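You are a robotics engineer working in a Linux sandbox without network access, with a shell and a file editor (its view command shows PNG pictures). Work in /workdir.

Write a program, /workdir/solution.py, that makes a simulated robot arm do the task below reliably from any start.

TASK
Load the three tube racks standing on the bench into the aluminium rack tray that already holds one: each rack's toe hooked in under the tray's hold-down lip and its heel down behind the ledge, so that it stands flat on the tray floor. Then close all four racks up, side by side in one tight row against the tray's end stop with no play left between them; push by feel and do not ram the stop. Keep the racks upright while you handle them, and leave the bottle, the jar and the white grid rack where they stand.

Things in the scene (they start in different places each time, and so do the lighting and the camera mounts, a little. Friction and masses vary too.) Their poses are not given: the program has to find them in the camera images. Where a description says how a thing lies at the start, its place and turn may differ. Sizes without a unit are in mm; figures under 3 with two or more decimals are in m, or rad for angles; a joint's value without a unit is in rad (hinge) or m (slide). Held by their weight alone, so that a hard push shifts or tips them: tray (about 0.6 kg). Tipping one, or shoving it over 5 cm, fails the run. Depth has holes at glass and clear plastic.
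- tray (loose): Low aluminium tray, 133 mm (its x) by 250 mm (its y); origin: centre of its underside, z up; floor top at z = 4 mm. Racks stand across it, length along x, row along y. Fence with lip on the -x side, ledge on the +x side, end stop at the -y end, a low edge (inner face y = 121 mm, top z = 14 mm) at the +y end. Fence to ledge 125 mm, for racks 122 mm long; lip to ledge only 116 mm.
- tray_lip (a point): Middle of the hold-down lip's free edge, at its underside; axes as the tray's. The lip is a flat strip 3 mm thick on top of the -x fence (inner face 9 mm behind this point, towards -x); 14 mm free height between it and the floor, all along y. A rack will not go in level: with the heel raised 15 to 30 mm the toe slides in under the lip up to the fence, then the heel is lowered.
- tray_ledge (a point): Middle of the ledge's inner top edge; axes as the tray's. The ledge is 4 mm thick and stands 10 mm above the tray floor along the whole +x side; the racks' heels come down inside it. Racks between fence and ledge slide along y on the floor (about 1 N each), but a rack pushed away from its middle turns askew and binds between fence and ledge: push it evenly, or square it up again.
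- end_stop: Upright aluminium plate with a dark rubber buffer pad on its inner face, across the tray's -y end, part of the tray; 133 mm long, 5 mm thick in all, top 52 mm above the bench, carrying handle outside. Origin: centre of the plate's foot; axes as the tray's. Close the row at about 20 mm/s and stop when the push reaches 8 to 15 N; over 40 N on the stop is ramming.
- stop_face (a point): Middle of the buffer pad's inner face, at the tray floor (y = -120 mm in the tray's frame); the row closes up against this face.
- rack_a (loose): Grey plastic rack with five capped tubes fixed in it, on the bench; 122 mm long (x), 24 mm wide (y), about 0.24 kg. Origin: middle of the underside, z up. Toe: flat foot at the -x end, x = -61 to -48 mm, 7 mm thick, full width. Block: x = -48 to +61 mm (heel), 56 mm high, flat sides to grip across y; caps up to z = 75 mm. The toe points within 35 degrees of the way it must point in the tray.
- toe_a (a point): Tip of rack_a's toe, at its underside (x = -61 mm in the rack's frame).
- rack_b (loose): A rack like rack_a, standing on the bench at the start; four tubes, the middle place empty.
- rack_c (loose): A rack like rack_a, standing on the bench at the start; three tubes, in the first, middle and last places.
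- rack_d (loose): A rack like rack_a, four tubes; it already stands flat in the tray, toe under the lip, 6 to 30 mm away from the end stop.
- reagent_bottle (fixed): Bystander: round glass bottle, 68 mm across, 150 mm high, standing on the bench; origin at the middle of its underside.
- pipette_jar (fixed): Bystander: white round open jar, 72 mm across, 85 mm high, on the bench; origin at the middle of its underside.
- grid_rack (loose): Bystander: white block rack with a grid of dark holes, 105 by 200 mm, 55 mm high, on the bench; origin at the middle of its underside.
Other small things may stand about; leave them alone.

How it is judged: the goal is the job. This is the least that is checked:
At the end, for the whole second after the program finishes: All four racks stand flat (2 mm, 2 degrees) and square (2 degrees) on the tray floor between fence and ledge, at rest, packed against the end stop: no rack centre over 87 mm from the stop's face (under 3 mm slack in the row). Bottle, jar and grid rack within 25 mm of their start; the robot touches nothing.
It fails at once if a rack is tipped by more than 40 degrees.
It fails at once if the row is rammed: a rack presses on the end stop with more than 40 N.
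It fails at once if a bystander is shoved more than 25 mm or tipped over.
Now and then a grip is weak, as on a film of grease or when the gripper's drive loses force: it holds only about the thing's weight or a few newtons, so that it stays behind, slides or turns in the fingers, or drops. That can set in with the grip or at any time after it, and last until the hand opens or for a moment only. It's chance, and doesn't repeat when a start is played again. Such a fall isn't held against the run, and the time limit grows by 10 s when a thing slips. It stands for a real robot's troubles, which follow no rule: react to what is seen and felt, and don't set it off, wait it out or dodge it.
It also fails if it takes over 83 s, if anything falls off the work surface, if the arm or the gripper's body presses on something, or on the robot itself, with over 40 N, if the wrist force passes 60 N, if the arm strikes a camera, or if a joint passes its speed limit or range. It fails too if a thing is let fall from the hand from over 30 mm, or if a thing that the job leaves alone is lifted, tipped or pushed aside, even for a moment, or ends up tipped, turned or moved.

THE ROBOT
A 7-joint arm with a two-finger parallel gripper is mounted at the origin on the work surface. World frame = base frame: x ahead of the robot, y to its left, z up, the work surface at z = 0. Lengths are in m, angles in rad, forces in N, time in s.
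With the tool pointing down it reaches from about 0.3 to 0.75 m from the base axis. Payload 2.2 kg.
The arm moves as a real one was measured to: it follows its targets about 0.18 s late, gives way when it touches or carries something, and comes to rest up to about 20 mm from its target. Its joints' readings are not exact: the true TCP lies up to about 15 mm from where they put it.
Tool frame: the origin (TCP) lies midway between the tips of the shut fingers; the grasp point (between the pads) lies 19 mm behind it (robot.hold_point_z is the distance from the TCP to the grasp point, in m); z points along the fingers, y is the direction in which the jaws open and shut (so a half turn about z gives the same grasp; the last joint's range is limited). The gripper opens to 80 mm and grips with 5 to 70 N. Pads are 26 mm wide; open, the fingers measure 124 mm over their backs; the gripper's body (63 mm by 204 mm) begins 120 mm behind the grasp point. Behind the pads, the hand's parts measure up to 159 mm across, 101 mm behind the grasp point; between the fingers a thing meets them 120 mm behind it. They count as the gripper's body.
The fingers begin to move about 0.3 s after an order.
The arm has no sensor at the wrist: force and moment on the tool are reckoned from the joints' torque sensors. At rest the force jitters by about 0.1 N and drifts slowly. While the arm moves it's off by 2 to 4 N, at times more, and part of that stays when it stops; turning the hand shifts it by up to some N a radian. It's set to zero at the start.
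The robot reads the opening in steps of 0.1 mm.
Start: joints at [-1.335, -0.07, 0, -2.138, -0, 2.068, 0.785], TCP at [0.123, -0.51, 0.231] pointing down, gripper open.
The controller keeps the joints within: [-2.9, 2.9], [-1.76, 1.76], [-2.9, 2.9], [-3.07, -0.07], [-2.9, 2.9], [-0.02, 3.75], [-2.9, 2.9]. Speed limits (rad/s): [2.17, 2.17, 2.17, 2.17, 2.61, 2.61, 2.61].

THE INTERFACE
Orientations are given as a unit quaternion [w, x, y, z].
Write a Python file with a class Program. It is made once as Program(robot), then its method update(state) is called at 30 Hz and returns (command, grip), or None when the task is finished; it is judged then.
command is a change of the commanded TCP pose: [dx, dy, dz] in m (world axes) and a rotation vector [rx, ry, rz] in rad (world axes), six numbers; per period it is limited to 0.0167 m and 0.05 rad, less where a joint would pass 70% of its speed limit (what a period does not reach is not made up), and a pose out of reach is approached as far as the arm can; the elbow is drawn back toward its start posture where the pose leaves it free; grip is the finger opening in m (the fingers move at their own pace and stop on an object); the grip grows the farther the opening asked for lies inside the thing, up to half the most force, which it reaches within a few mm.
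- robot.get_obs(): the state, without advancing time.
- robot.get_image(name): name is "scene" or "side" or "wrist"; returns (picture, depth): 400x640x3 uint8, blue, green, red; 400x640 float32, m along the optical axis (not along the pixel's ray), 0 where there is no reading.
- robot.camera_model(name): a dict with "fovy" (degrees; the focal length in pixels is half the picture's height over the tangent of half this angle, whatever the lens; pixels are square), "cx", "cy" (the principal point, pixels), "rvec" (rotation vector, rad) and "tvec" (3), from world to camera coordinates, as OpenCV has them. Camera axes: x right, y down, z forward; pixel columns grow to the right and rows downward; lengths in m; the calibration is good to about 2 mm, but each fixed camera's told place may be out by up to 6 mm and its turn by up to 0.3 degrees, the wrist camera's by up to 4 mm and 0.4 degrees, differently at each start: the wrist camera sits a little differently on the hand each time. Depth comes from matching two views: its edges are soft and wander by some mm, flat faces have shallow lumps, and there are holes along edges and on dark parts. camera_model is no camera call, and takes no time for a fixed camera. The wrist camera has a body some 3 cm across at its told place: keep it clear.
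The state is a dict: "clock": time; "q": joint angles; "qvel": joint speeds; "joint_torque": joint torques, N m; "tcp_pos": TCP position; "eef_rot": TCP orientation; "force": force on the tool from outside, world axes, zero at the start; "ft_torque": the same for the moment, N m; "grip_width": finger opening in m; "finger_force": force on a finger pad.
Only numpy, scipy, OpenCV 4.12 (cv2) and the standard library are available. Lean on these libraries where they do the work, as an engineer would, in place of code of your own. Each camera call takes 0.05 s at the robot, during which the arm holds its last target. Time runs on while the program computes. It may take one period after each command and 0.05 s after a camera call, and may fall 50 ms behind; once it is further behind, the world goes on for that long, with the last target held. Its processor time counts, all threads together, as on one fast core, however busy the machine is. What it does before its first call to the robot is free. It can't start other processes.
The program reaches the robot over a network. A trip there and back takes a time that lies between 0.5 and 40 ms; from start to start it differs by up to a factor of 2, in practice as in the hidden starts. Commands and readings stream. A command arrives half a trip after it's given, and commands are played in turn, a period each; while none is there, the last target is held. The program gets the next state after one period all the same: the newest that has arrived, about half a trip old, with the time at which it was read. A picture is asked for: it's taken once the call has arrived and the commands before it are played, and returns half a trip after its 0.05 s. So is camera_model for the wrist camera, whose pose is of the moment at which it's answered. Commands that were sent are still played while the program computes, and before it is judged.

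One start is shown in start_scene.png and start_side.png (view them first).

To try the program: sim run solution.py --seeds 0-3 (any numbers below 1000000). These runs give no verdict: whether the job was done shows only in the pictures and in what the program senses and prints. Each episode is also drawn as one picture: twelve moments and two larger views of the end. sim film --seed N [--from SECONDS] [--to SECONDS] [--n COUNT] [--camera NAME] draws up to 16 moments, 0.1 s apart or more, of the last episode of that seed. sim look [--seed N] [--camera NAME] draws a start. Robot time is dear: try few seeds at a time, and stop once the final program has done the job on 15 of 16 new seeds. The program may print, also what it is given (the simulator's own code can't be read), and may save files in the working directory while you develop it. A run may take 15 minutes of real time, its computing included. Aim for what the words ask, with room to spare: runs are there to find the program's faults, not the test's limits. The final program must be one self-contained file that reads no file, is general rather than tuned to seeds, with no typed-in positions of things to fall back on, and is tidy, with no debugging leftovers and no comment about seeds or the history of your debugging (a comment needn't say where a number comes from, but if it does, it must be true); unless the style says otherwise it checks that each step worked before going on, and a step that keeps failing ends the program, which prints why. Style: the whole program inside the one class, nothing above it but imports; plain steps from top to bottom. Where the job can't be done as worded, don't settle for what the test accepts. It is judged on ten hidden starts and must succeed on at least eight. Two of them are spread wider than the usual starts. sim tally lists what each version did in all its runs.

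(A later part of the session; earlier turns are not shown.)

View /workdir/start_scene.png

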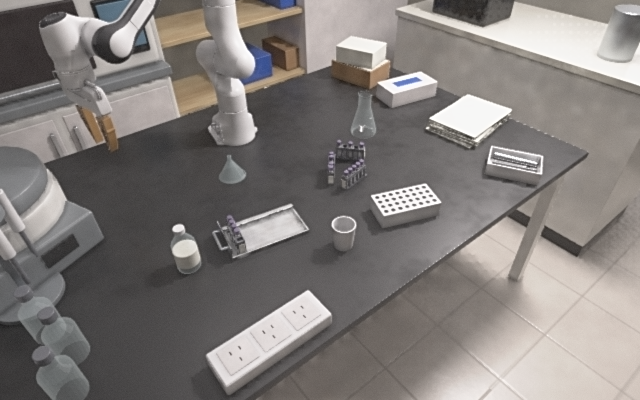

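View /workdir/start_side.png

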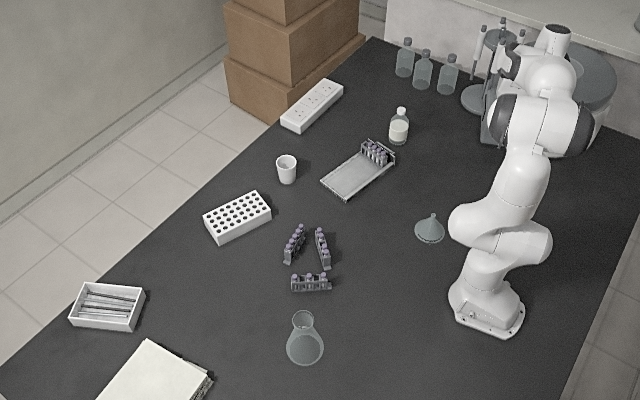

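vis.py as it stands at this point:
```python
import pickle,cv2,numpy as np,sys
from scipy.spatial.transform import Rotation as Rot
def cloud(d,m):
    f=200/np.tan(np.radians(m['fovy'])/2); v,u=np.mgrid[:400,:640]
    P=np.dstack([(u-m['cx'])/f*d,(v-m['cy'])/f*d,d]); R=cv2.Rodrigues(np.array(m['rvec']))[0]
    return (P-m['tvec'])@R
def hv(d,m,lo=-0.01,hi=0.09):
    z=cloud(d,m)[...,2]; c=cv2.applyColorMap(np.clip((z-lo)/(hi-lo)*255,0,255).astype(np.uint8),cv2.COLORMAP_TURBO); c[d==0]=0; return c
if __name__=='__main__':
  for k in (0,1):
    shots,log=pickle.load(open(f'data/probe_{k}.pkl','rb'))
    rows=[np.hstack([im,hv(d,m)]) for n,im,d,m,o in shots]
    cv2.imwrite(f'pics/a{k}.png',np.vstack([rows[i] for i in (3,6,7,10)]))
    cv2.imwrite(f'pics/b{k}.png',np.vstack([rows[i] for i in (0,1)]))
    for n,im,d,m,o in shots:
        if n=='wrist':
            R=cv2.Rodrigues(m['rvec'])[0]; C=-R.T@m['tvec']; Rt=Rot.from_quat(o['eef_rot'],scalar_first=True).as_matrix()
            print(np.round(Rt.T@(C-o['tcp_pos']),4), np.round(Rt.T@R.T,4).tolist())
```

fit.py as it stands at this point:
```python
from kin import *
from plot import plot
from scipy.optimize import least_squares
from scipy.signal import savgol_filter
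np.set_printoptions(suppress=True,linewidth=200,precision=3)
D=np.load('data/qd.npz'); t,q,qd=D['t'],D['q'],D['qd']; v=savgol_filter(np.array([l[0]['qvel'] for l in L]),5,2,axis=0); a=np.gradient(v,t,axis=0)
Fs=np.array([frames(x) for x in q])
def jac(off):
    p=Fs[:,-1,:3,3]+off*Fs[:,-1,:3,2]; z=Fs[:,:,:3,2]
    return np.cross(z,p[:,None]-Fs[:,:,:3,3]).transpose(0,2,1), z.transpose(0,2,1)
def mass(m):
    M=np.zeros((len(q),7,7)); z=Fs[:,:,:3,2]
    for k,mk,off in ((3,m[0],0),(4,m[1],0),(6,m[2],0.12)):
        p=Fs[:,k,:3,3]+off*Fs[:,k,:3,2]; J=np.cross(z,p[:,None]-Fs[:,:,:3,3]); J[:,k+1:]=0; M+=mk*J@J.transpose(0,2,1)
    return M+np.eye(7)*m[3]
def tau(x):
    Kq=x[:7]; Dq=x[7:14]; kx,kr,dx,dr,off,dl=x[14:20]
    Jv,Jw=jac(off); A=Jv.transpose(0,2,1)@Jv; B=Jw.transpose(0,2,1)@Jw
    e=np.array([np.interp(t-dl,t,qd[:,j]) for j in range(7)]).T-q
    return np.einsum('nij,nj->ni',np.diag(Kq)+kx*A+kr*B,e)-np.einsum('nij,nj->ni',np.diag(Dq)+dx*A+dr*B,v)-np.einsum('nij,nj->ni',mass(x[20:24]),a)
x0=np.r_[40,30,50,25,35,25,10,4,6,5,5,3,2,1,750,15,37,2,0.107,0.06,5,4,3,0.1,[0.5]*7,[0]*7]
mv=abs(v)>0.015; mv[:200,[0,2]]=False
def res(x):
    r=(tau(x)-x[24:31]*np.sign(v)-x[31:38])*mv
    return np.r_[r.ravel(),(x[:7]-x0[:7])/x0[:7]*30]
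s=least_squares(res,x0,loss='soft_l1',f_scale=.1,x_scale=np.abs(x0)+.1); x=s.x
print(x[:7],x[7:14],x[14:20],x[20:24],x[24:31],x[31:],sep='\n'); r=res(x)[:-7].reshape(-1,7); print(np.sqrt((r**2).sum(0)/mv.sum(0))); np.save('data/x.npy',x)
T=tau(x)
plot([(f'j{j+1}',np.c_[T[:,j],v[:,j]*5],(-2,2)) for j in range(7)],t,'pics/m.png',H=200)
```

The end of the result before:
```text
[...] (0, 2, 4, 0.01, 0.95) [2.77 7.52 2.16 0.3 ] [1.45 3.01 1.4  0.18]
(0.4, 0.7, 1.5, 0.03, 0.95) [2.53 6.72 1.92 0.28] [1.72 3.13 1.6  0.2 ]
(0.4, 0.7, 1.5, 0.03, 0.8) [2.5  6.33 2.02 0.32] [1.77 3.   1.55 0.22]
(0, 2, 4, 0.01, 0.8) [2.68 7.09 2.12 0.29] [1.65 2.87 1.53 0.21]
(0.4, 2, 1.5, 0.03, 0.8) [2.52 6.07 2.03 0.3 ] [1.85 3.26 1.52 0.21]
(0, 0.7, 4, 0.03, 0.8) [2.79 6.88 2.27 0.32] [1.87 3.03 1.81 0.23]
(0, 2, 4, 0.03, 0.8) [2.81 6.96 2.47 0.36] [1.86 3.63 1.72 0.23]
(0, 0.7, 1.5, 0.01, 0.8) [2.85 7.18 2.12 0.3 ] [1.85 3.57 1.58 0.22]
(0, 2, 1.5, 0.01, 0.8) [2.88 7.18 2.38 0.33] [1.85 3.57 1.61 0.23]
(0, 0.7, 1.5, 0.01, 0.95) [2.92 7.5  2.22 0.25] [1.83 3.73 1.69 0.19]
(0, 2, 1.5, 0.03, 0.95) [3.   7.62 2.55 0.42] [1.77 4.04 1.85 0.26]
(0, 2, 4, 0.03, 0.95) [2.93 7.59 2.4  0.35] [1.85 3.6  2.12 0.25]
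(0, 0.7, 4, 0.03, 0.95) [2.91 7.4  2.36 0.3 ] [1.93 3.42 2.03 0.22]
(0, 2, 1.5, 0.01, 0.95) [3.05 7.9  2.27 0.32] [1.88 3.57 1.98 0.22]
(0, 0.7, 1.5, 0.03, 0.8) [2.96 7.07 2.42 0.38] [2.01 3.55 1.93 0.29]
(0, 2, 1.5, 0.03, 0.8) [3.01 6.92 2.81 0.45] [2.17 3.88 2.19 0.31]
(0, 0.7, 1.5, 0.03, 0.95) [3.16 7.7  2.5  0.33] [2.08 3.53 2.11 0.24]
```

```bash
cd /workdir; cat > solution.py <<'E'
import itertools
from collections import deque
from types import SimpleNamespace

import cv2
import numpy as np
from scipy.spatial.transform import Rotation


class Program:
    """Loads three tube racks into the rack tray and closes the row up against the end stop.

    The job is a generator that yields one command per period. Poses are 4x4 matrices in the
    frame of the arm's own readings; every thing is measured again from close by before it is
    touched, so that the errors of those readings cancel. Units: m, rad, N, s.
    """

    RATE = 30.0

    # Rack, in its own frame
    HALF_LENGTH, WIDTH, WEIGHT = 0.061, 0.024, 2.35
    BLOCK_MIDDLE, CAP_TOP, CAP_PITCH = 0.0065, 0.075, 0.021
    GRASP_HEIGHT = 0.018

    # Tray, in its own frame
    FLOOR, FENCE, LIP_EDGE, STOP_FACE = 0.004, -0.0625, -0.0535, -0.120
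    RAILS = ((0, -0.060, 0.0065, 0.021),    # lip: axis across it, middle, half width, top
             (0, 0.0645, 0.002, 0.014),     # ledge
             (1, 0.123, 0.002, 0.014))      # low edge
    SLOT_PITCH, LAST_SLOT = 0.055, 0.098    # racks go in a finger's thickness apart
    TILT = np.radians(10.0)                 # raises the heel by 21 mm

    # Hand
    OPEN, AROUND, RELEASED, SHUT, FORK = 0.08, 0.042, 0.033, 0.0, 0.06
    HALF_PAD, HOVER = 0.013, 0.105

    # Arm: link table (a, d, alpha), and an impedance model fitted to its recorded motion
    LINKS = ((0, 0.333, 0), (0, 0, -np.pi / 2), (0, 0.316, np.pi / 2), (0.0825, 0, np.pi / 2),
             (-0.0825, 0.384, -np.pi / 2), (0, 0, np.pi / 2), (0.088, 0, np.pi / 2))
    STIFFNESS = np.diag([40, 30, 50, 25, 35, 25, 10])
    DAMPING = np.diag([6.0, 6.0, 8.9, 5.4, 3.35, 2.2, 0.88])
    FRICTION = np.array([0.34, 1.04, 0.13, 0.86, 0.75, 0.57, 0.46])
    BIAS = np.array([0.24, -0.85, 0.21, 0.66, 0.0, -0.07, 0.04])

    def __init__(self, robot):
        self.robot = robot
        self.job = self.do_job()
        self.state = None
        self.grip = self.OPEN
        self.load = np.zeros(3)             # force that the arm has to put out at the TCP
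        self.touching = False
        self.trim = np.zeros(6)
        self.slide = np.zeros(7)

    def update(self, state):
        self.state = state
        try:
            return next(self.job), self.grip
        except StopIteration:
            return None
        except RuntimeError as why:
            print(f"Stopped: {why}")
            return None

    # ------------------------------------------------------------------ the job

    def do_job(self):
        self.sent = self.tcp()
        self.path = deque([self.sent] * 5, maxlen=5)
        self.calibrate_camera()
        racks = yield from self.survey()
        while racks:
            rack = min(racks, key=lambda r: self.distance(r, self.tray @ self.pose(y=0.1)))
            racks = [r for r in racks if r is not rack]
            yield from self.load_rack(rack, racks)
        yield from self.close_row()
        print("Done: four racks stand in a closed row against the end stop.")

    def survey(self):
        """Finds the tray and the loose racks from above, and maps what stands in the way."""
        views = [self.look("scene"), self.look("side")]
        self.tray, racks = None, []
        for bearing, reach in ((0.05, 0.41), (0.5, 0.46), (-0.5, 0.46), (0.0, 0.55)):
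            above = self.pose(yaw=bearing) @ self.pose(x=reach, z=0.31, pitch=-0.14)
            yield from self.move(self.hand_at(above), speed=0.42)
            yield from self.wait(0.3)
            view = self.look()
            views.append(view)
            if self.tray is None:
                self.tray = self.find_tray(view)
            racks += [r for r in self.find_racks(view) if all(self.distance(r, s) > 0.025 for s in racks)]
            if self.tray is not None:
                racks = [r for r in racks if not self.on_tray(r)]
                if len(racks) == 3:
                    self.obstacles = self.map_obstacles(views)
                    self.row = [r.y for r in self.find_row(view)]
                    return racks
        raise RuntimeError("the tray and three loose racks were not all found")

    def load_rack(self, rack, others):
        for _ in range(5):
            rack = yield from self.inspect(rack)
            if not (yield from self.pick(rack)):
                continue
            yield from self.carry(rack, others)
            if (yield from self.hook_in()):
                return
            rack = self.tcp() @ self.held
        raise RuntimeError("a rack could not be loaded")

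    def inspect(self, rack):
        """Hovers over a rack with the camera at its heel, and measures it."""
        for _ in range(3):
            self.grip = self.AROUND
            yield from self.travel(self.hand_at(self.level(rack) @ self.pose(x=self.BLOCK_MIDDLE, z=self.HOVER)))
            yield from self.wait(0.25)
            view = self.look()
            found = min(self.find_racks(view, rack), key=lambda r: self.distance(r, rack), default=None)
            if found is None or self.distance(found, rack) > 0.06:
                raise RuntimeError("no upright rack is where one was expected")
            off = self.difference(found, rack)
            if np.linalg.norm(off[:2]) < 0.02 and abs(off[5]) < 0.2:
                return found
            rack = found
        raise RuntimeError("the pictures of a rack do not agree")

    def pick(self, rack):
        grasp = self.hand_at(rack @ self.pose(x=self.BLOCK_MIDDLE, z=self.GRASP_HEIGHT))
        yield from self.move(self.pose(z=0.068) @ grasp, speed=0.1, least=0.35)
        yield from self.move(grasp, speed=0.1)
        self.grip = self.SHUT
        yield from self.wait(0.7)
        self.held = np.linalg.inv(self.tcp()) @ rack
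        self.load = np.array([0, 0, self.WEIGHT])
        yield from self.move(self.pose(z=0.015) @ grasp, speed=0.05)
        yield from self.wait(0.15)
        self.held = self.find_held(self.look())
        return True

    def carry(self, rack, others):
        goal = self.rack_over_slot(self.LIP_EDGE + 0.009, 0.028, self.TILT) @ np.linalg.inv(self.held)
        yield from self.travel(goal, height=0.12, speed=0.25)
        yield from self.wait(0.3)

    def hook_in(self):
        view = self.look()
        self.tray = self.find_tray(view, self.tray)
        self.held = self.find_held(view)
        self.row = [r.y for r in self.find_row(view) if r.seated]
        hand = np.linalg.inv(self.held)
        yield from self.move(self.rack_over_slot(self.LIP_EDGE + 0.007, 0.0, self.TILT) @ hand, speed=0.05)
        yield from self.wait(0.2)
        self.look()
        self.touching = True
        yield from self.move(self.rack_over_slot(self.FENCE - 0.003, -0.001, self.TILT) @ hand, speed=0.03)
        yield from self.wait(0.2)
        self.look()
        yield from self.move(self.rack_over_slot(self.FENCE - 0.003, -0.002, 0.0) @ hand, least=0.9)
        yield from self.wait(0.2)
        self.look()
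        self.row.append(self.slot())
        self.path.extend([self.tcp()] * 5)
        self.load = np.zeros(3)
        self.grip = self.RELEASED
        yield from self.wait(0.55)
        self.touching = False
        yield from self.move(self.pose(z=0.085) @ self.path[-1], speed=0.12)
        self.look()
        return True

    def close_row(self):
        self.grip = self.FORK
        start = max(self.row) + self.WIDTH / 2 + self.HALF_PAD + 0.012
        fork = lambda y, z: self.hand_at(self.tray @ self.pose(y=y, z=z, yaw=-np.pi / 2, pitch=-0.12))
        yield from self.move(fork(start, self.HOVER))
        yield from self.wait(0.25)
        view = self.look()
        self.tray = self.find_tray(view, self.tray)
        yield from self.move(fork(start, 0.019), speed=0.1)
        self.touching = True
        end = self.STOP_FACE + 4 * self.WIDTH + self.HALF_PAD
        for y in np.arange(start, end - 0.03, -0.022 / self.RATE):
            yield self.follow(fork(y, 0.019))
        yield from self.wait(0.3)
        self.look()
        yield from self.move(fork(end + 0.015, 0.019), speed=0.06)
        self.touching = False
        yield from self.move(fork(end + 0.015, self.HOVER), speed=0.12)
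        yield from self.wait(0.3)
        self.look()

    def slot(self):
        return min(max(self.row) + self.SLOT_PITCH, self.LAST_SLOT)

    def rack_over_slot(self, toe_x, toe_height, tilt):
        """Pose of a rack over the next slot, tilted heel up about the tip of its toe."""
        toe = self.pose(toe_x, self.slot(), self.FLOOR + toe_height, pitch=-tilt)
        return self.tray @ toe @ self.pose(x=self.HALF_LENGTH)

    def on_tray(self, rack):
        x, y, _ = self.local(self.tray, rack[:3, 3])
        return abs(x) < 0.07 and abs(y) < 0.13

    # ------------------------------------------------------------------ seeing

    def shoot(self, name):
        """A picture, its depth, its points in the camera's frame, and the camera's model."""
        picture, depth = self.robot.get_image(name)
        model = self.lens if name == "wrist" else self.robot.camera_model(name)
        focal = depth.shape[0] / 2 / np.tan(np.radians(model["fovy"]) / 2)
        matrix = np.array([[focal, 0, model["cx"]], [0, focal, model["cy"]], [0, 0, 1]])
        across = ((np.arange(depth.shape[1]) - model["cx"]) / focal).astype(np.float32)
        down = ((np.arange(depth.shape[0]) - model["cy"]) / focal).astype(np.float32)
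        points = cv2.merge([depth * across, depth * down[:, None], depth])
        place = np.linalg.inv(self.shifted(np.eye(4), np.r_[model["tvec"], model["rvec"]]))
        return picture, depth, points, matrix, place

    def calibrate_camera(self):
        """Corrects the wrist camera's told place on the hand by where it sees the open fingers."""
        self.lens = self.robot.camera_model("wrist")
        _, depth, points, _, place = self.shoot("wrist")
        self.mount = np.linalg.inv(self.tcp()) @ place
        x, y, z = (points[depth > 0] @ self.mount[:3, :3].T + self.mount[:3, 3]).T
        finger = (z > -0.09) & (z < -0.02) & (abs(x) < 0.022) & (abs(y) < 0.08)
        left, right = finger & (y < 0), finger & (y > 0)
        if min(left.sum(), right.sum()) < 200:
            raise RuntimeError("the wrist camera does not see the fingers")
        self.mount[0, 3] -= np.percentile(x[finger], 90) - self.HALF_PAD
        self.mount[1, 3] -= (np.percentile(y[left], 90) + np.percentile(y[right], 10)) / 2

    def look(self, name="wrist"):
        """Takes a view. Its points are given in a frame, `bench`, in which the bench is z = 0."""
        picture, depth, points, matrix, place = self.shoot(name)
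        hand = self.tcp(self.robot.get_obs())
        if name == "wrist":
            place = hand @ self.mount
        sample = points[::6, ::6][depth[::6, ::6] > 0] @ place[:3, :3].T + place[:3, 3]
        sample = sample[(abs(sample[:, 2]) < 0.04) & (np.linalg.norm(sample[:, :2], axis=1) < 0.9)]
        if len(sample) < 100:
            raise RuntimeError(f"the {name} camera does not see the bench")
        middle = sample[:, :2].mean(axis=0)
        terms = np.c_[sample[:, :2] - middle, np.ones(len(sample))]
        plane = np.array([0, 0, np.median(sample[:, 2])])
        for below, above in ((20, 12), (12, 6), (8, 3), (6, 2), (5, 1.5), (4, 1.5), (2, 1.5), (1.5, 1.5)):
            off = (sample[:, 2] - terms @ plane) * 1000 / (1 if name == "wrist" else 4)
            near = (off > -below) & (off < above)
            plane = np.linalg.lstsq(terms[near], sample[near, 2], rcond=None)[0]
        bench = self.shifted(np.eye(4), np.r_[middle, plane[2], plane[1], -plane[0], 0]) @ self.pose(*-middle)
        camera = np.linalg.inv(bench) @ place
        purple = cv2.inRange(cv2.cvtColor(picture, cv2.COLOR_BGR2HSV), (118, 28, 30), (160, 255, 255))
        return SimpleNamespace(depth=depth, points=cv2.transform(points, camera[:3]), matrix=matrix, bench=bench,
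                               camera=camera, hand=hand, purple=(purple > 0) & (depth > 0))

    def find_caps(self, view, frame=np.eye(4)):
        """Middles of the tops of the tubes' purple caps, in a frame whose z is about along the tubes."""
        rows, columns = np.nonzero(view.purple)
        points = self.local(frame, view.points[rows, columns])
        height = np.full(view.depth.shape, -1, np.float32)
        height[rows, columns] = points[:, 2]
        top = view.purple & (height > cv2.dilate(cv2.medianBlur(height, 3), np.ones((11, 11))) - 0.003)
        top = cv2.morphologyEx(top.astype(np.uint8), cv2.MORPH_OPEN, np.ones((2, 2)))
        count, labels = cv2.connectedComponents(top, connectivity=4)
        labels = labels[rows, columns]
        caps = []
        for label in range(1, count):
            cap = points[labels == label]
            if len(cap) < 12:
                continue
            cap = cap[abs(cap[:, 2] - np.median(cap[:, 2])) < 0.003]
            if len(cap) < 10:
                continue
            outline = cv2.moments(cv2.convexHull(np.float32(cap[:, :2] * 1000)))
            if 70 < outline["m00"] < 300:
                caps.append([outline["m10"] / outline["m00"] / 1000, outline["m01"] / outline["m00"] / 1000,
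                             np.median(cap[:, 2])])
        return np.reshape(caps, (-1, 3))

    def fit_racks(self, caps):
        """Poses of the racks whose first and last caps are among these; x may point either way."""
        fits = []
        for first, last in itertools.combinations(caps, 2):
            if abs(np.linalg.norm(last - first) - 4 * self.CAP_PITCH) > 0.005:
                continue
            gaps = np.linalg.norm(np.linspace(first, last, 5)[:, None] - caps, axis=2)
            places, members = np.nonzero(gaps < 0.004)
            if len(places) >= 3:
                step, middle = np.polyfit(places - 2, caps[members], 1)
                pose = self.pose(*middle, yaw=np.arctan2(step[1], step[0]),
                                 pitch=-np.arctan2(step[2], np.hypot(*step[:2])))
                fits.append((set(members), pose @ self.pose(x=-self.BLOCK_MIDDLE, z=-self.CAP_TOP)))
        poses, taken = [], set()
        for members, pose in sorted(fits, key=lambda fit: -len(fit[0])):
            if not members & taken:
                poses.append(pose)
                taken |= members
        return poses

    def turned_round(self, rack):
        return rack @ self.pose(x=2 * self.BLOCK_MIDDLE, yaw=np.pi)

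    def find_racks(self, view, expected=None):
        """Poses of the upright racks in view, each turned the way in which its toe is seen."""
        def evidence(rack):
            spots = np.array([[x, y, 0.007] for x in (-0.058, -0.056, -0.054) for y in np.linspace(-0.008, 0.008, 5)])
            rows, columns, _, inside = self.project(view, spots @ rack[:3, :3].T + rack[:3, 3])
            seen = view.points[rows, columns, 2][inside & (view.depth[rows, columns] > 0)]
            score = np.sum(abs(seen - 0.007) < 0.003) - 2 * np.sum(seen < 0.003)
            return score + (3 * rack[:3, 0] @ expected[:3, 0] if expected is not None else 0)

        caps = self.find_caps(view)
        racks = self.fit_racks(caps[abs(caps[:, 2] - 0.08) < 0.025])
        return [view.bench @ max((rack, self.turned_round(rack)), key=evidence) for rack in racks]

    def find_held(self, view):
        """Pose of the rack between the fingers in the tool's frame, or None if there is none."""
        frame = np.linalg.inv(view.bench) @ view.hand @ self.held
        caps = self.find_caps(view, frame)
        racks = self.fit_racks(caps[(abs(caps[:, 1]) < 0.008) & (abs(caps[:, 0]) < 0.09)])
        if not racks:
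            return None
        held = self.held @ (racks[0] if racks[0][0, 0] > 0 else self.turned_round(racks[0]))
        return held

    def find_tray(self, view, guess=None):
        """Pose of the tray: a height template is matched, then its three rails are fitted."""
        cell, half = 0.005, 32
        points = view.points[::2, ::2][view.depth[::2, ::2] > 0]
        points = points[points[:, 2] < 0.025]
        if guess is None:
            corner, size, yaws = np.array([0.1, -0.7]), (170, 280), np.radians(np.arange(0, 360, 6))
        else:
            corner, size, yaws = guess[:2, 3] - 42 * cell, (85, 85), self.yaw(guess) + np.radians([-4, 0, 4])
        bands = (0.002, 0.009, 0.0175)      # part bench, floor, ledge and lip
        index = np.rint((points[:, :2] - corner) / cell).astype(int)
        inside = np.all((index >= 0) & (index < size), axis=1)
        seen = np.zeros((*size, 4), np.float32)
        np.add.at(seen, (*index[inside].T, np.digitize(points[inside, 2], bands)), 1)
        seen /= np.maximum(seen.sum(axis=2, keepdims=True), 1)
        grid = np.mgrid[-half:half + 1, -half:half + 1] * cell
        matches = []
        for yaw in yaws:
            x, y = np.cos(yaw) * grid[0] + np.sin(yaw) * grid[1], np.cos(yaw) * grid[1] - np.sin(yaw) * grid[0]
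            plate, rim = (abs(x) < 0.067) & (abs(y) < 0.125), (abs(x) < 0.082) & (abs(y) < 0.14)
            template = np.dstack([0.5 * rim - 1.5 * plate, 1.5 * plate - rim,
                                  3.0 * (plate & ((x > 0.06) | (y > 0.119))), 3.0 * (plate & (x < -0.053))])
            scores = cv2.matchTemplate(seen, np.float32(template), cv2.TM_CCORR)
            best = np.unravel_index(scores.argmax(), scores.shape)
            matches.append((scores[best], self.pose(*corner + (np.array(best) + half) * cell, yaw=yaw)))
        score, tray = max(matches, key=lambda match: match[0])

        points = view.points[(view.depth > 0) & (abs(view.points[..., 2] - 0.018) < 0.007)]
        for slack in (0.008, 0.005, 0.003, 0.002, 0.002):
            p = self.local(tray, points)
            terms, offsets = [np.eye(3) * [1, 1, 0.1]], [np.zeros(3)]
            for axis, middle, half_width, top in self.RAILS:
                span = (p[:, 1] > -0.06) & (p[:, 1] < 0.112) if axis == 0 else abs(p[:, 0]) < 0.048
                rail = p[span & (abs(p[:, axis] - middle) < half_width + slack) & (abs(p[:, 2] - top) < 0.0025)]
                weight = 0.002 / half_width
                lever = -rail[:, 1] if axis == 0 else rail[:, 0]
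                terms.append(weight * (np.eye(3)[axis] + np.outer(lever, [0, 0, 1])))
                offsets.append(weight * (rail[:, axis] - middle))
            x, y, yaw = np.linalg.lstsq(np.vstack(terms), np.concatenate(offsets), rcond=None)[0]
            tray = tray @ self.pose(x, y, yaw=yaw)
        self.note("tray", score, [len(o) for o in offsets], [o.mean() * 1000 for o in offsets if len(o)])
        return view.bench @ tray if score > 200 and len(offsets[2]) > 30 else None

    def find_row(self, view):
        """The racks over the tray: each one's y and skew, and whether it stands flat between the rails."""
        caps = self.find_caps(view, np.linalg.inv(view.bench) @ self.tray)
        caps = caps[(abs(caps[:, 0]) < 0.075) & (abs(caps[:, 1]) < 0.125) & (caps[:, 2] > 0.065)]
        caps = caps[np.argsort(caps[:, 1])]
        row = []
        for rack in np.split(caps, np.flatnonzero(np.diff(caps[:, 1]) > 0.011) + 1):
            if len(rack) >= 2 and np.ptp(rack[:, 0]) > 0.015:
                skew, y = np.polyfit(rack[:, 0], rack[:, 1], 1)
                places = (rack[:, 0] - self.BLOCK_MIDDLE) / self.CAP_PITCH
                shift = np.mean(places - np.rint(places)) * self.CAP_PITCH
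                rise = np.max(abs(rack[:, 2] - self.FLOOR - self.CAP_TOP))
                row.append(SimpleNamespace(y=y, skew=skew, seated=abs(shift) < 0.004 and rise < 0.004))
                self.note("row", len(rack), y * 1000, np.degrees(skew), shift * 1000, rack[:, 2] * 1000)
        return row

    def project(self, view, points):
        """Rows, columns and depths of points of a view's bench frame, and which lie in the picture."""
        u, v, depth = view.matrix @ self.local(view.camera, points).T
        columns, rows = np.rint(np.array([u, v]) / np.maximum(depth, 1e-3)).astype(int)
        height, width = view.depth.shape
        inside = (depth > 0.01) & (rows >= 0) & (rows < height) & (columns >= 0) & (columns < width)
        return rows * inside, columns * inside, depth, inside

    def map_obstacles(self, views):
        """Tops of the columns of space that no camera sees through; glass gives no depth, so it counts."""
        x, y = np.mgrid[0.15:0.85:0.01, -0.55:0.6:0.01].reshape(2, -1)
        depths = [cv2.medianBlur(view.depth, 3) for view in views]
        tops, solid = np.zeros(len(x)), np.arange(len(x))
        for z in np.arange(0.03, 0.3, 0.01):
            alive = np.ones(len(solid), bool) if z < 0.05 else None
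            points = np.c_[x, y, np.full(len(x), z)]
            keep = tops > z - 0.065
            for view, depth in zip(views, depths):
                rows, columns, range_, inside = self.project(view, points[keep])
                keep[keep] = ~(inside & (depth[rows, columns] > range_ + 0.015))
            tops[keep] = z
        return np.c_[x, y, tops][tops > 0]

    def note(self, *a):
        pass

    # ------------------------------------------------------------------ moving

    def travel(self, goal, height=0.0, speed=0.35):
        """Goes up to a height, across, and down to the goal, with rounded corners."""
        start = self.path[-1]
        height = max(height, start[2, 3], goal[2, 3])
        up, down = height - start[2, 3], height - goal[2, 3]
        step = self.difference(goal, start)
        turn = self.wrist_turn(goal) - self.wrist_turn(start) + self.bearing(goal) - self.bearing(start)
        tilt = self.difference(self.pose(yaw=-turn) @ goal, start)[3:]
        rise, fall = (np.sqrt(d / 0.2) for d in (up, down))
        cross = max(np.linalg.norm(step[:2]) / speed + 0.4, abs(turn) / 0.9 + 0.2, np.linalg.norm(tilt) / 0.4)
        cross_start = 0.6 * rise
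        fall_start = cross_start + cross - 0.3 * fall
        for t in np.arange(1, (fall_start + fall) * self.RATE + 1) / self.RATE:
            share = self.ease(t - cross_start, cross)
            lift = up * self.ease(t, rise) - down * self.ease(t - fall_start, fall)
            pose = self.shifted(start, np.r_[step[:2] * share, lift, tilt * share])
            yield self.follow(self.shifted(pose, np.array([0, 0, 0, 0, 0, turn * share])))

    def move(self, goal, speed=0.35, least=0.4):
        """Goes straight to the goal; speed is the mean speed."""
        start = self.path[-1]
        step = self.difference(goal, start)
        duration = max(least, np.linalg.norm(step[:3]) / speed, np.linalg.norm(step[3:]) / 0.85)
        for t in np.arange(1, duration * self.RATE + 1) / self.RATE:
            yield self.follow(self.shifted(start, step * self.ease(t, duration)))

    def wait(self, duration):
        for _ in range(round(duration * self.RATE)):
            yield self.follow(self.path[-1])

    def follow(self, target):
        """One period's command. The arm is soft and its joints stick, so the commanded pose leads
        the target by the stretch that overcomes friction, damping, inertia and the load."""
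        self.path.append(target)
        jacobian, stiffness, damping, inertia = self.arm_model()
        inverse = np.linalg.pinv(jacobian)
        velocity = self.difference(target, self.path[-2]) * self.RATE
        acceleration = (velocity - self.difference(self.path[-2], self.path[-3]) * self.RATE) * self.RATE
        error = self.difference(self.path[0], self.tcp())
        wanted = np.clip(inverse @ (velocity + 4 * error) / 0.01, -1, 1)
        self.slide += np.clip(wanted - self.slide, -0.7, 0.7)
        torque = (0.85 * self.FRICTION * self.slide + self.BIAS + jacobian[:3].T @ self.load
                  + damping @ inverse @ velocity + inertia @ inverse @ np.clip(acceleration, -2, 2))
        if not self.touching:
            bound = np.repeat([0.003, 0.01], 3)
            self.trim = np.clip(self.trim + 1.2 * np.clip(error, -bound, bound) / self.RATE, -5 * bound, 5 * bound)
        lead = jacobian @ np.linalg.solve(stiffness, torque) + 0.4 * error + self.trim
        command = self.difference(self.shifted(target, lead), self.sent)
        command /= max(1, np.linalg.norm(command[:3]) / 0.0165, np.linalg.norm(command[3:]) / 0.049,
                       np.max(abs(inverse @ command)) / 0.047)
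        self.sent = self.shifted(self.sent, command)
        return command

    def arm_model(self):
        """The TCP's Jacobian, and the arm's stiffness, damping and inertia in joint space."""
        frame, frames = np.eye(4), []
        for (a, d, alpha), angle in zip(self.LINKS, self.state["q"]):
            c, s, ca, sa = np.cos(angle), np.sin(angle), np.cos(alpha), np.sin(alpha)
            frame = frame @ [[c, -s, 0, a], [s * ca, c * ca, -sa, -sa * d], [s * sa, c * sa, ca, ca * d], [0, 0, 0, 1]]
            frames.append(frame)
        axes, origins = np.array(frames)[:, :3, 2], np.array(frames)[:, :3, 3]
        elbow, wrist, flange, tip = (np.cross(axes, point - origins) * (np.arange(7) < joints)[:, None]
                                     for point, joints in ((origins[3], 3), (origins[4], 4),
                                                           (origins[6] + 0.107 * axes[6], 7),
                                                           (self.state["tcp_pos"], 7)))
        linear, angular = flange @ flange.T, axes @ axes.T
        return (np.vstack([tip.T, axes.T]), self.STIFFNESS + 308 * linear + 12.5 * angular,
                self.DAMPING + 24.4 * linear + 1.7 * angular,
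                5.7 * elbow @ elbow.T + 2.6 * wrist @ wrist.T + 1.5 * linear + 0.05 * np.eye(7))

    # ------------------------------------------------------------------ geometry

    def tcp(self, state=None):
        state = state or self.state
        pose = self.pose(*state["tcp_pos"])
        pose[:3, :3] = Rotation.from_quat(state["eef_rot"], scalar_first=True).as_matrix()
        return pose

    def level(self, pose):
        return self.pose(*pose[:3, 3], yaw=self.yaw(pose))

    def wrist_turn(self, hand):
        """The hand's yaw from straight outward, within the turn centred on the last joint's zero."""
        return (self.yaw(hand) - self.bearing(hand) + 0.75 * np.pi) % (2 * np.pi) - 0.75 * np.pi

    @staticmethod
    def pose(x=0.0, y=0.0, z=0.0, yaw=0.0, pitch=0.0):
        c, s, cp, sp = np.cos(yaw), np.sin(yaw), np.cos(pitch), np.sin(pitch)
        return np.array([[c * cp, -s, c * sp, x], [s * cp, c, s * sp, y], [-sp, 0, cp, z], [0, 0, 0, 1]])

    @staticmethod
    def hand_at(pose):
        """The tool pointing down the z axis of a pose, with the camera on its +x side."""
        return pose @ np.diag([1.0, -1.0, -1.0, 1.0])

    @staticmethod
    def difference(a, b):
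        return np.r_[a[:3, 3] - b[:3, 3], Rotation.from_matrix(a[:3, :3] @ b[:3, :3].T).as_rotvec()]

    @staticmethod
    def shifted(pose, step):
        result = pose.copy()
        result[:3, 3] += step[:3]
        result[:3, :3] = Rotation.from_rotvec(step[3:]).as_matrix() @ pose[:3, :3]
        return result

    @staticmethod
    def local(frame, points):
        return (points - frame[:3, 3]) @ frame[:3, :3]

    @staticmethod
    def distance(a, b):
        return np.linalg.norm(a[:2, 3] - b[:2, 3])

    @staticmethod
    def yaw(pose):
        return np.arctan2(pose[1, 0], pose[0, 0])

    @staticmethod
    def bearing(pose):
        return np.arctan2(pose[1, 3], pose[0, 3])

    @staticmethod
    def ease(time, duration):
        u = min(max(time / max(duration, 1e-6), 0.0), 1.0)
        return u * u * (3 - 2 * u) if duration > 1.2 else u ** 3 * (10 - 15 * u + 6 * u * u)
E
cat > off.py <<'E'
import pickle,numpy as np,cv2,time
from solution import Program
np.set_printoptions(suppress=True,linewidth=200,precision=2)
class Fake:
    def get_image(s,n): return s.s[1],s.s[2]
    def camera_model(s,n): return s.s[3]
    def get_obs(s): return s.s[4]
def fmt(T): return None if T is None else np.r_[T[:3,3]*1000,np.degrees([np.arctan2(T[1,0],T[0,0]),np.arcsin(T[2,0])])]
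if __name__=='__main__':
  ims=[]
  for k in (0,1):
    shots,log=pickle.load(open(f'data/probe_{k}.pkl','rb')); r=Fake(); p=Program(r); p.note=print
    r.s=shots[2]; p.state=r.s[4]; p.calibrate_camera(); print(p.mount[:3,3]*1000); V=[]
    for i in (0,1,3,6,7,10):
        r.s=shots[i]; t=time.process_time(); v=p.look(r.s[0]); t1=time.process_time(); V.append(v); print(i,'look',t1-t,fmt(v.bench))
        if i>2:
            c=p.find_caps(v); print(c.T*1000); print([fmt(x) for x in p.find_racks(v)]); t2=time.process_time()
            p.tray=p.find_tray(v); print(fmt(p.tray),t2-t1,time.process_time()-t2)
            if p.tray is not None: p.find_row(v)
    t=time.process_time(); O=p.map_obstacles(V[:3]+V[4:5]); print('obs',time.process_time()-t)
    im=np.zeros((71,116)); im[np.rint((O[:,0]-.15)*100).astype(int),np.rint((O[:,1]+.55)*100).astype(int)]=O[:,2]
    ims.append(cv2.resize(cv2.applyColorMap((im/.3*255).astype(np.uint8),cv2.COLORMAP_TURBO),None,fx=8,fy=8,interpolation=0))
  cv2.imwrite('pics/m.png',np.hstack(ims))
E
python3 off.py
```

View /workdir/pics/m.png

```text
[  74.04  -11.44 -186.45]
0 look 0.057910847999999904 [ 0.    0.   -5.06 -0.    0.12]
1 look 0.04658394899999996 [ 0.    0.    2.85 -0.   -0.2 ]
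3 look 0.07903325299999997 [ 0.03 -0.05  0.69  0.    0.6 ]
[[ 595.4   567.21  557.08  546.95  535.85  526.04  442.47  425.99  410.06]
 [-294.58  -12.28    6.25   24.53   42.85   62.39   81.81  122.32  161.1 ]
 [  78.7    74.62   74.34   74.27   74.57   74.58   74.38   74.47   74.37]]
[array([549.77,  19.1 ,   5.57, 119.12,  -1.03]), array([428.66, 115.69,   2.75, 112.23,  -1.05])]
tray 732.3148 [3, 1487, 0, 175] [np.float64(0.0), np.float64(-1.1415872694960056e-06), np.float64(-5.481179581640866e-07)]
None 0.07964908800000003 0.9507189760000001
6 look 0.02816826299999997 [ 0.05 -0.05 -1.23  0.01  0.74]
[[ 617.84  597.37  567.99  557.94  547.15  537.    526.9   443.    426.57]
 [-289.04 -294.33  -11.43    6.97   25.99   44.91   62.86   82.71  122.69]
 [  78.7    78.4    74.38   74.55   74.58   74.67   74.29   74.31   74.54]]
[array([550.56,  20.14,   5.1 , 118.94,  -1.06])]
tray 869.3379 [3, 2389, 158, 420] [np.float64(0.0), np.float64(0.09094259325963763), np.float64(-0.4230998373048749), np.float64(-2.2342989991221867e-08)]
[ 611.57 -197.09    9.39   14.8     0.51] 0.03595849399999995 0.8703833470000002
row 2 -90.57232598140428 -0.3036184526759272 -3.010472339421752 [78.7 78.4]
7 look 0.03717445600000069 [ 0.08 -0.02 -0.8   0.    1.13]
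[[579.88 570.1  559.92 549.   539.06 508.81 509.09 507.93 508.64 456.1  440.36]
 [ -4.42  13.45  32.36  51.46  70.37 362.55 298.54 383.36 320.04  89.02 128.87]
 [ 74.69  74.53  74.66  74.88  74.72  74.22  74.63  74.91  74.38  74.41  74.43]]
[array([562.63,  27.07,   9.87, 118.7 ,  -0.67]), array([508.69, 334.76,   7.21,  90.58,  -0.17])]
tray 550.8252 [3, 909, 51, 394] [np.float64(0.0), np.float64(0.08593065593092827), np.float64(-0.4706550026626808), np.float64(0.020426515305351157)]
[ 623.38 -190.56   12.41   14.71    1.03] 0.03274507299999918 0.841959246
10 look 0.02576498100000002 [ 0.09 -0.01 -1.66  0.    1.13]
[[580.02 569.7  559.3  548.67 538.44 506.95 508.28 507.83 507.14 454.84]
 [ -3.1   15.55  34.11  52.3   71.92 384.93 320.9  300.08 364.42  91.25]
 [ 74.67  74.47  74.53  74.77  74.65  74.67  74.49  74.61  74.49  74.41]]
[array([562.33,  28.57,   9.01, 119.15,  -0.62]), array([507.64, 336.13,   7.03,  90.78,  -0.14])]
tray 192.58507 [3, 400, 0, 599] [np.float64(0.0), np.float64(6.778612923849514e-05), np.float64(9.768850417363927e-05)]
None 0.032251872999999875 0.8176374410000005
obs 0.02572451099999995
[  74.68  -15.43 -186.47]
0 look 0.03691507700000063 [ 0.   -0.   11.49  0.   -0.22]
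1 look 0.03227930700000048 [ 0.   -0.   -5.64  0.   -0.2 ]
3 look 0.04648309900000047 [ 0.03 -0.03  0.56  0.    0.62]
[[ 591.92  570.22  548.91  527.7   497.08  497.38]
 [-350.67 -346.01 -341.76 -337.41  149.32  192.06]
 [  78.84   78.53   79.01   78.84   74.84   74.56]]
[]
tray 785.71893 [3, 1461, 0, 130] [np.float64(0.0), np.float64(-5.406160191350591e-08), np.float64(-9.684404111975908e-08)]
None 0.03410293299999978 0.9878600520000003
6 look 0.015237545999999824 [ 0.05 -0.04 -0.98  0.    0.74]
[[ 571.42  551.04  529.63]
 [-344.34 -341.46 -336.73]
 [  78.7    78.71   78.68]]
[]
tray 954.03 [3, 2332, 667, 334] [np.float64(0.0), np.float64(0.18529134671448697), np.float64(-0.1993308381619676), np.float64(-7.07596406618028e-11)]
[ 582.24 -266.44    9.18  -12.31    0.85] 0.030520532999999794 0.7996143179999997
row 3 -78.89224915839368 1.965851958887507 -0.47097008116319866 [78.71 78.68 78.7 ]
7 look 0.014578387000000248 [ 0.09 -0.   -2.01  0.    1.15]
[[623.67 539.43 533.25 527.04 520.5  514.77 509.85 510.29 510.  ]
 [293.62 313.49 333.91 355.4  376.01 395.56 240.54 198.36 154.45]
 [ 74.72  74.92  75.02  74.69  74.72  74.87  74.56  74.45  74.79]]
[array([525.16, 360.96,   8.12, -73.26,   0.47]), array([510.04, 204.08,   7.67, -89.9 ,   0.2 ])]
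tray 320.1508 [3, 637, 0, 416] [np.float64(0.0), np.float64(0.001014495774694446), np.float64(0.019964303033651376)]
None 0.03549754400000005 0.7303676140000004
10 look 0.015732706999999735 [ 0.1   0.01 -2.68 -0.    1.15]
[[538.28 531.96 525.58 519.06 513.34 510.29 509.17 509.19]
 [315.95 336.56 357.01 377.93 398.19 240.41 199.22 156.86]
 [ 74.75  74.86  74.68  74.68  74.89  74.76  74.96  74.96]]
[array([523.73, 363.39,   8.03, -73.04,   0.23]), array([509.62, 205.15,   7.65, -90.75,   0.05])]
tray 76.75 [3, 0, 0, 0] [np.float64(0.0)]
None 0.027607224000000485 0.8216635789999991
obs 0.021209728999998845
```

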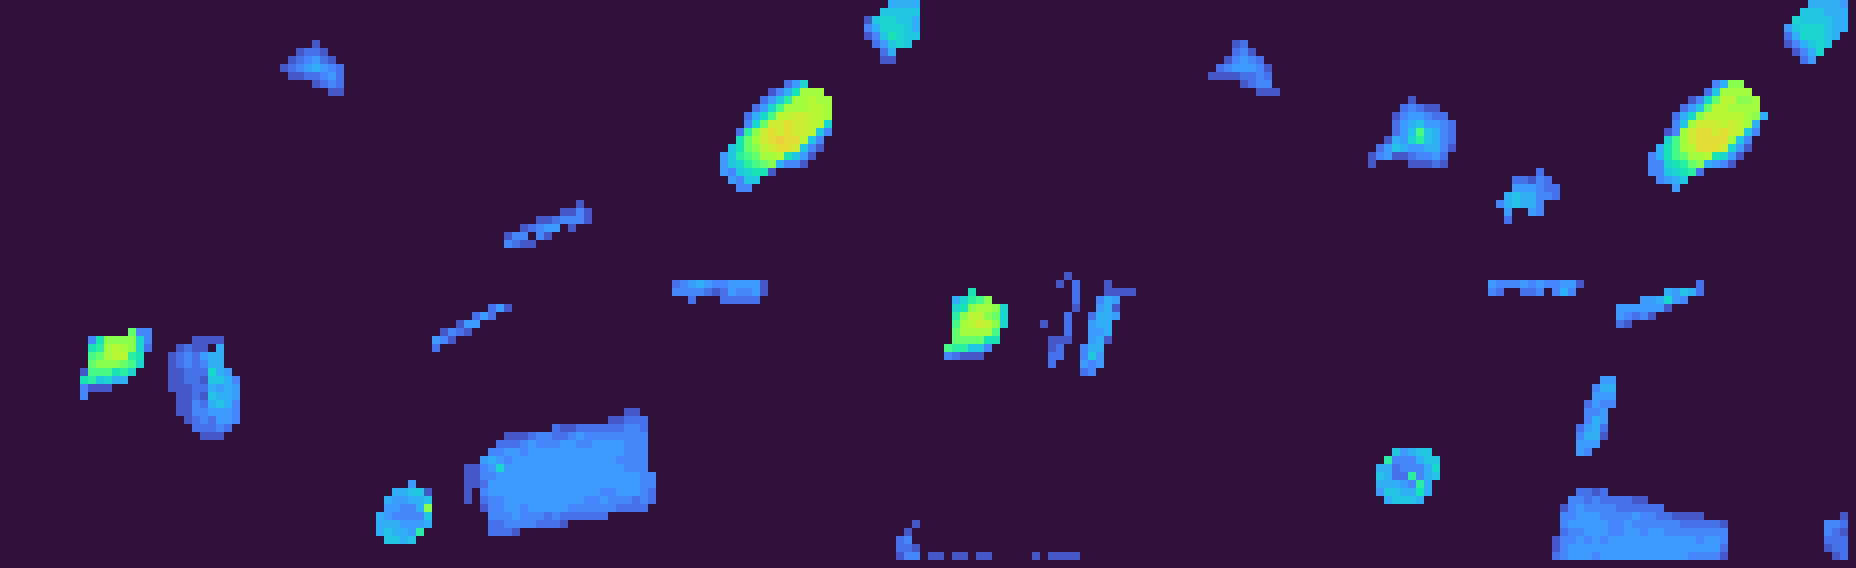

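```bash
cd /workdir; python3 - <<'E'
s=open('solution.py').read()
a=s.index("        if guess is None:\n            corner"); b=s.index("        grid = np.mgrid[-half")
s=s[:a]+'''        bands = np.digitize(points[:, 2], (0.002, 0.009, 0.0175))       # bench, floor, ledge, lip
        if guess is None:
            floor, *edges = np.histogram2d(*points[bands == 1, :2].T, bins=[np.arange(-1, 1, cell)] * 2)
            best = np.unravel_index(cv2.blur(np.minimum(floor, 1), (25, 25)).argmax(), floor.shape)
            middle, yaws = -1 + np.array(best) * cell, np.radians(np.arange(0, 360, 6))
        else:
            middle, yaws = guess[:2, 3], self.yaw(guess) + np.radians([-4, 0, 4])
        corner = middle - 47 * cell
        index = np.rint((points[:, :2] - corner) / cell).astype(int)
        inside = np.all((index >= 0) & (index < 96), axis=1)
        seen = np.zeros((96, 96, 4), np.float32)
        np.add.at(seen, (*index[inside].T, bands[inside]), 1)
        seen /= np.maximum(seen.sum(axis=2, keepdims=True), 1)
'''+s[b:]
s=s.replace("floor, *edges = np.histogram2d(*points[bands == 1, :2].T, bins=[np.arange(-1, 1, cell)] * 2)","floor = np.histogram2d(*points[bands == 1, :2].T, bins=[np.arange(-1, 1, cell)] * 2)[0]")
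s=s.replace("tops, solid = np.zeros(len(x)), np.arange(len(x))","tops = np.zeros(len(x))").replace("            alive = np.ones(len(solid), bool) if z < 0.05 else None\n","").replace("0.075, 0.021\n","0.075, 0.0213\n")
open('solution.py','w').write(s)
E
python3 off.py | grep -A1 tray | grep -v tray | head; cat > wrap.py <<'E'

Base=Program
import pickle,time,os
def fmt(T): return None if T is None else np.round(np.r_[T[:3,3]*1000,np.degrees([np.arctan2(T[1,0],T[0,0]),np.arcsin(T[2,0])])],1).tolist()
class Program(Base):
    def __init__(s,robot):
        np.set_printoptions(suppress=True,linewidth=200,precision=1)
        name='data/run_%d.pkl'%(time.time()*1000%1e9); s.f=open(name,'wb'); print(name); s.n=0
        Base.__init__(s,robot)
    def dump(s,*a): pickle.dump(a,s.f); s.f.flush()
    def note(s,*a): print('%.1f'%s.state['clock'],*[np.round(x,1).tolist() if not isinstance(x,str) else x for x in a])
    def shoot(s,name):
        r=Base.shoot(s,name); s.dump('shot',name,r[0],r[1],s.lens if name=='wrist' else s.robot.camera_model(name),s.robot.get_obs(),{k:getattr(s,k,None) for k in ('held','tray','mount')}); s.n+=1; return r
    def update(s,st):
        r=Base.update(s,st); s.dump('st',st,s.path[-1],s.path[0],s.sent,s.grip,s.trim); return r
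    def find_held(s,*a):
        r=Base.find_held(s,*a); print('%.1f'%s.state['clock'],'#%d'%(s.n-1),'held',fmt(r),'w %.1f f %.1f'%(s.state['grip_width']*1000,s.state['finger_force'])); return r
    def find_racks(s,*a):
        r=Base.find_racks(s,*a); print('%.1f'%s.state['clock'],'#%d'%(s.n-1),'racks',[fmt(x) for x in r]); return r
    def find_tray(s,*a):
        r=Base.find_tray(s,*a); print('%.1f'%s.state['clock'],'#%d'%(s.n-1),'tray',fmt(r)); return r
    def find_row(s,*a):
        r=Base.find_row(s,*a); print('%.1f'%s.state['clock'],'#%d'%(s.n-1),'row',[{k:(round(float(v)*1000,1) if not isinstance(v,(bool,np.bool_)) else bool(v)) for k,v in vars(x).items() if np.ndim(v)==0} for x in r]); return r
E
cat > go.sh <<'E'
cat solution.py wrap.py > dev.py; sim run dev.py --seeds $1 | tee -a runs.log
E
sh go.sh 0
```

```text
None 0.09346344200000001 0.43334411399999984
--
[ 611.57 -197.09    9.39   14.8     0.51] 0.034338413999999595 0.3285791760000003
--
[ 623.38 -190.56   12.41   14.71    1.03] 0.03729886700000007 0.371108655
--
None 0.03201429400000011 0.26999481000000003
--
None 0.048742739999999785 0.4821780929999999
--
seed 0: ran (9.93 s, 0.09 s of it while the program computed)
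  peaks (forces smoothed over 0.04 s; joint_speed as a share of its limit): {'wrist_N': 4.35, 'joint_speed': 0.54}
  printed:
    data/run_216179384.pkl
    2.1 tray 975.2000122070312 [3, 826, 297, 108] [0.0, 0.2, -0.1, -0.0]
    2.1 #3 tray [588.7, -261.1, 12.9, -12.3, 1.0]
    2.1 #3 racks [[519.1, 361.1, 7.3, -73.2, 0.7], [504.0, 203.0, 8.1, -89.4, 0.4]]
    3.1 #4 racks [[514.6, 197.8, 9.1, -90.3, 0.5]]
    4.7 #5 racks []
    5.6 #6 racks [[656.9, 267.1, 4.9, -15.8, 1.1]]
    5.6 row 4 -95.0 -0.8 -2.0 [76.6, 76.6, 76.4, 76.6]
    5.6 #6 row [{'y': -95.0, 'skew': -13.8, 'seated': True}]
    8.6 #7 racks []
    Stopped: no upright rack is where one was expected
seed 0 drawn, picture: /workdir/pics/film_4_0.png
1 run
```

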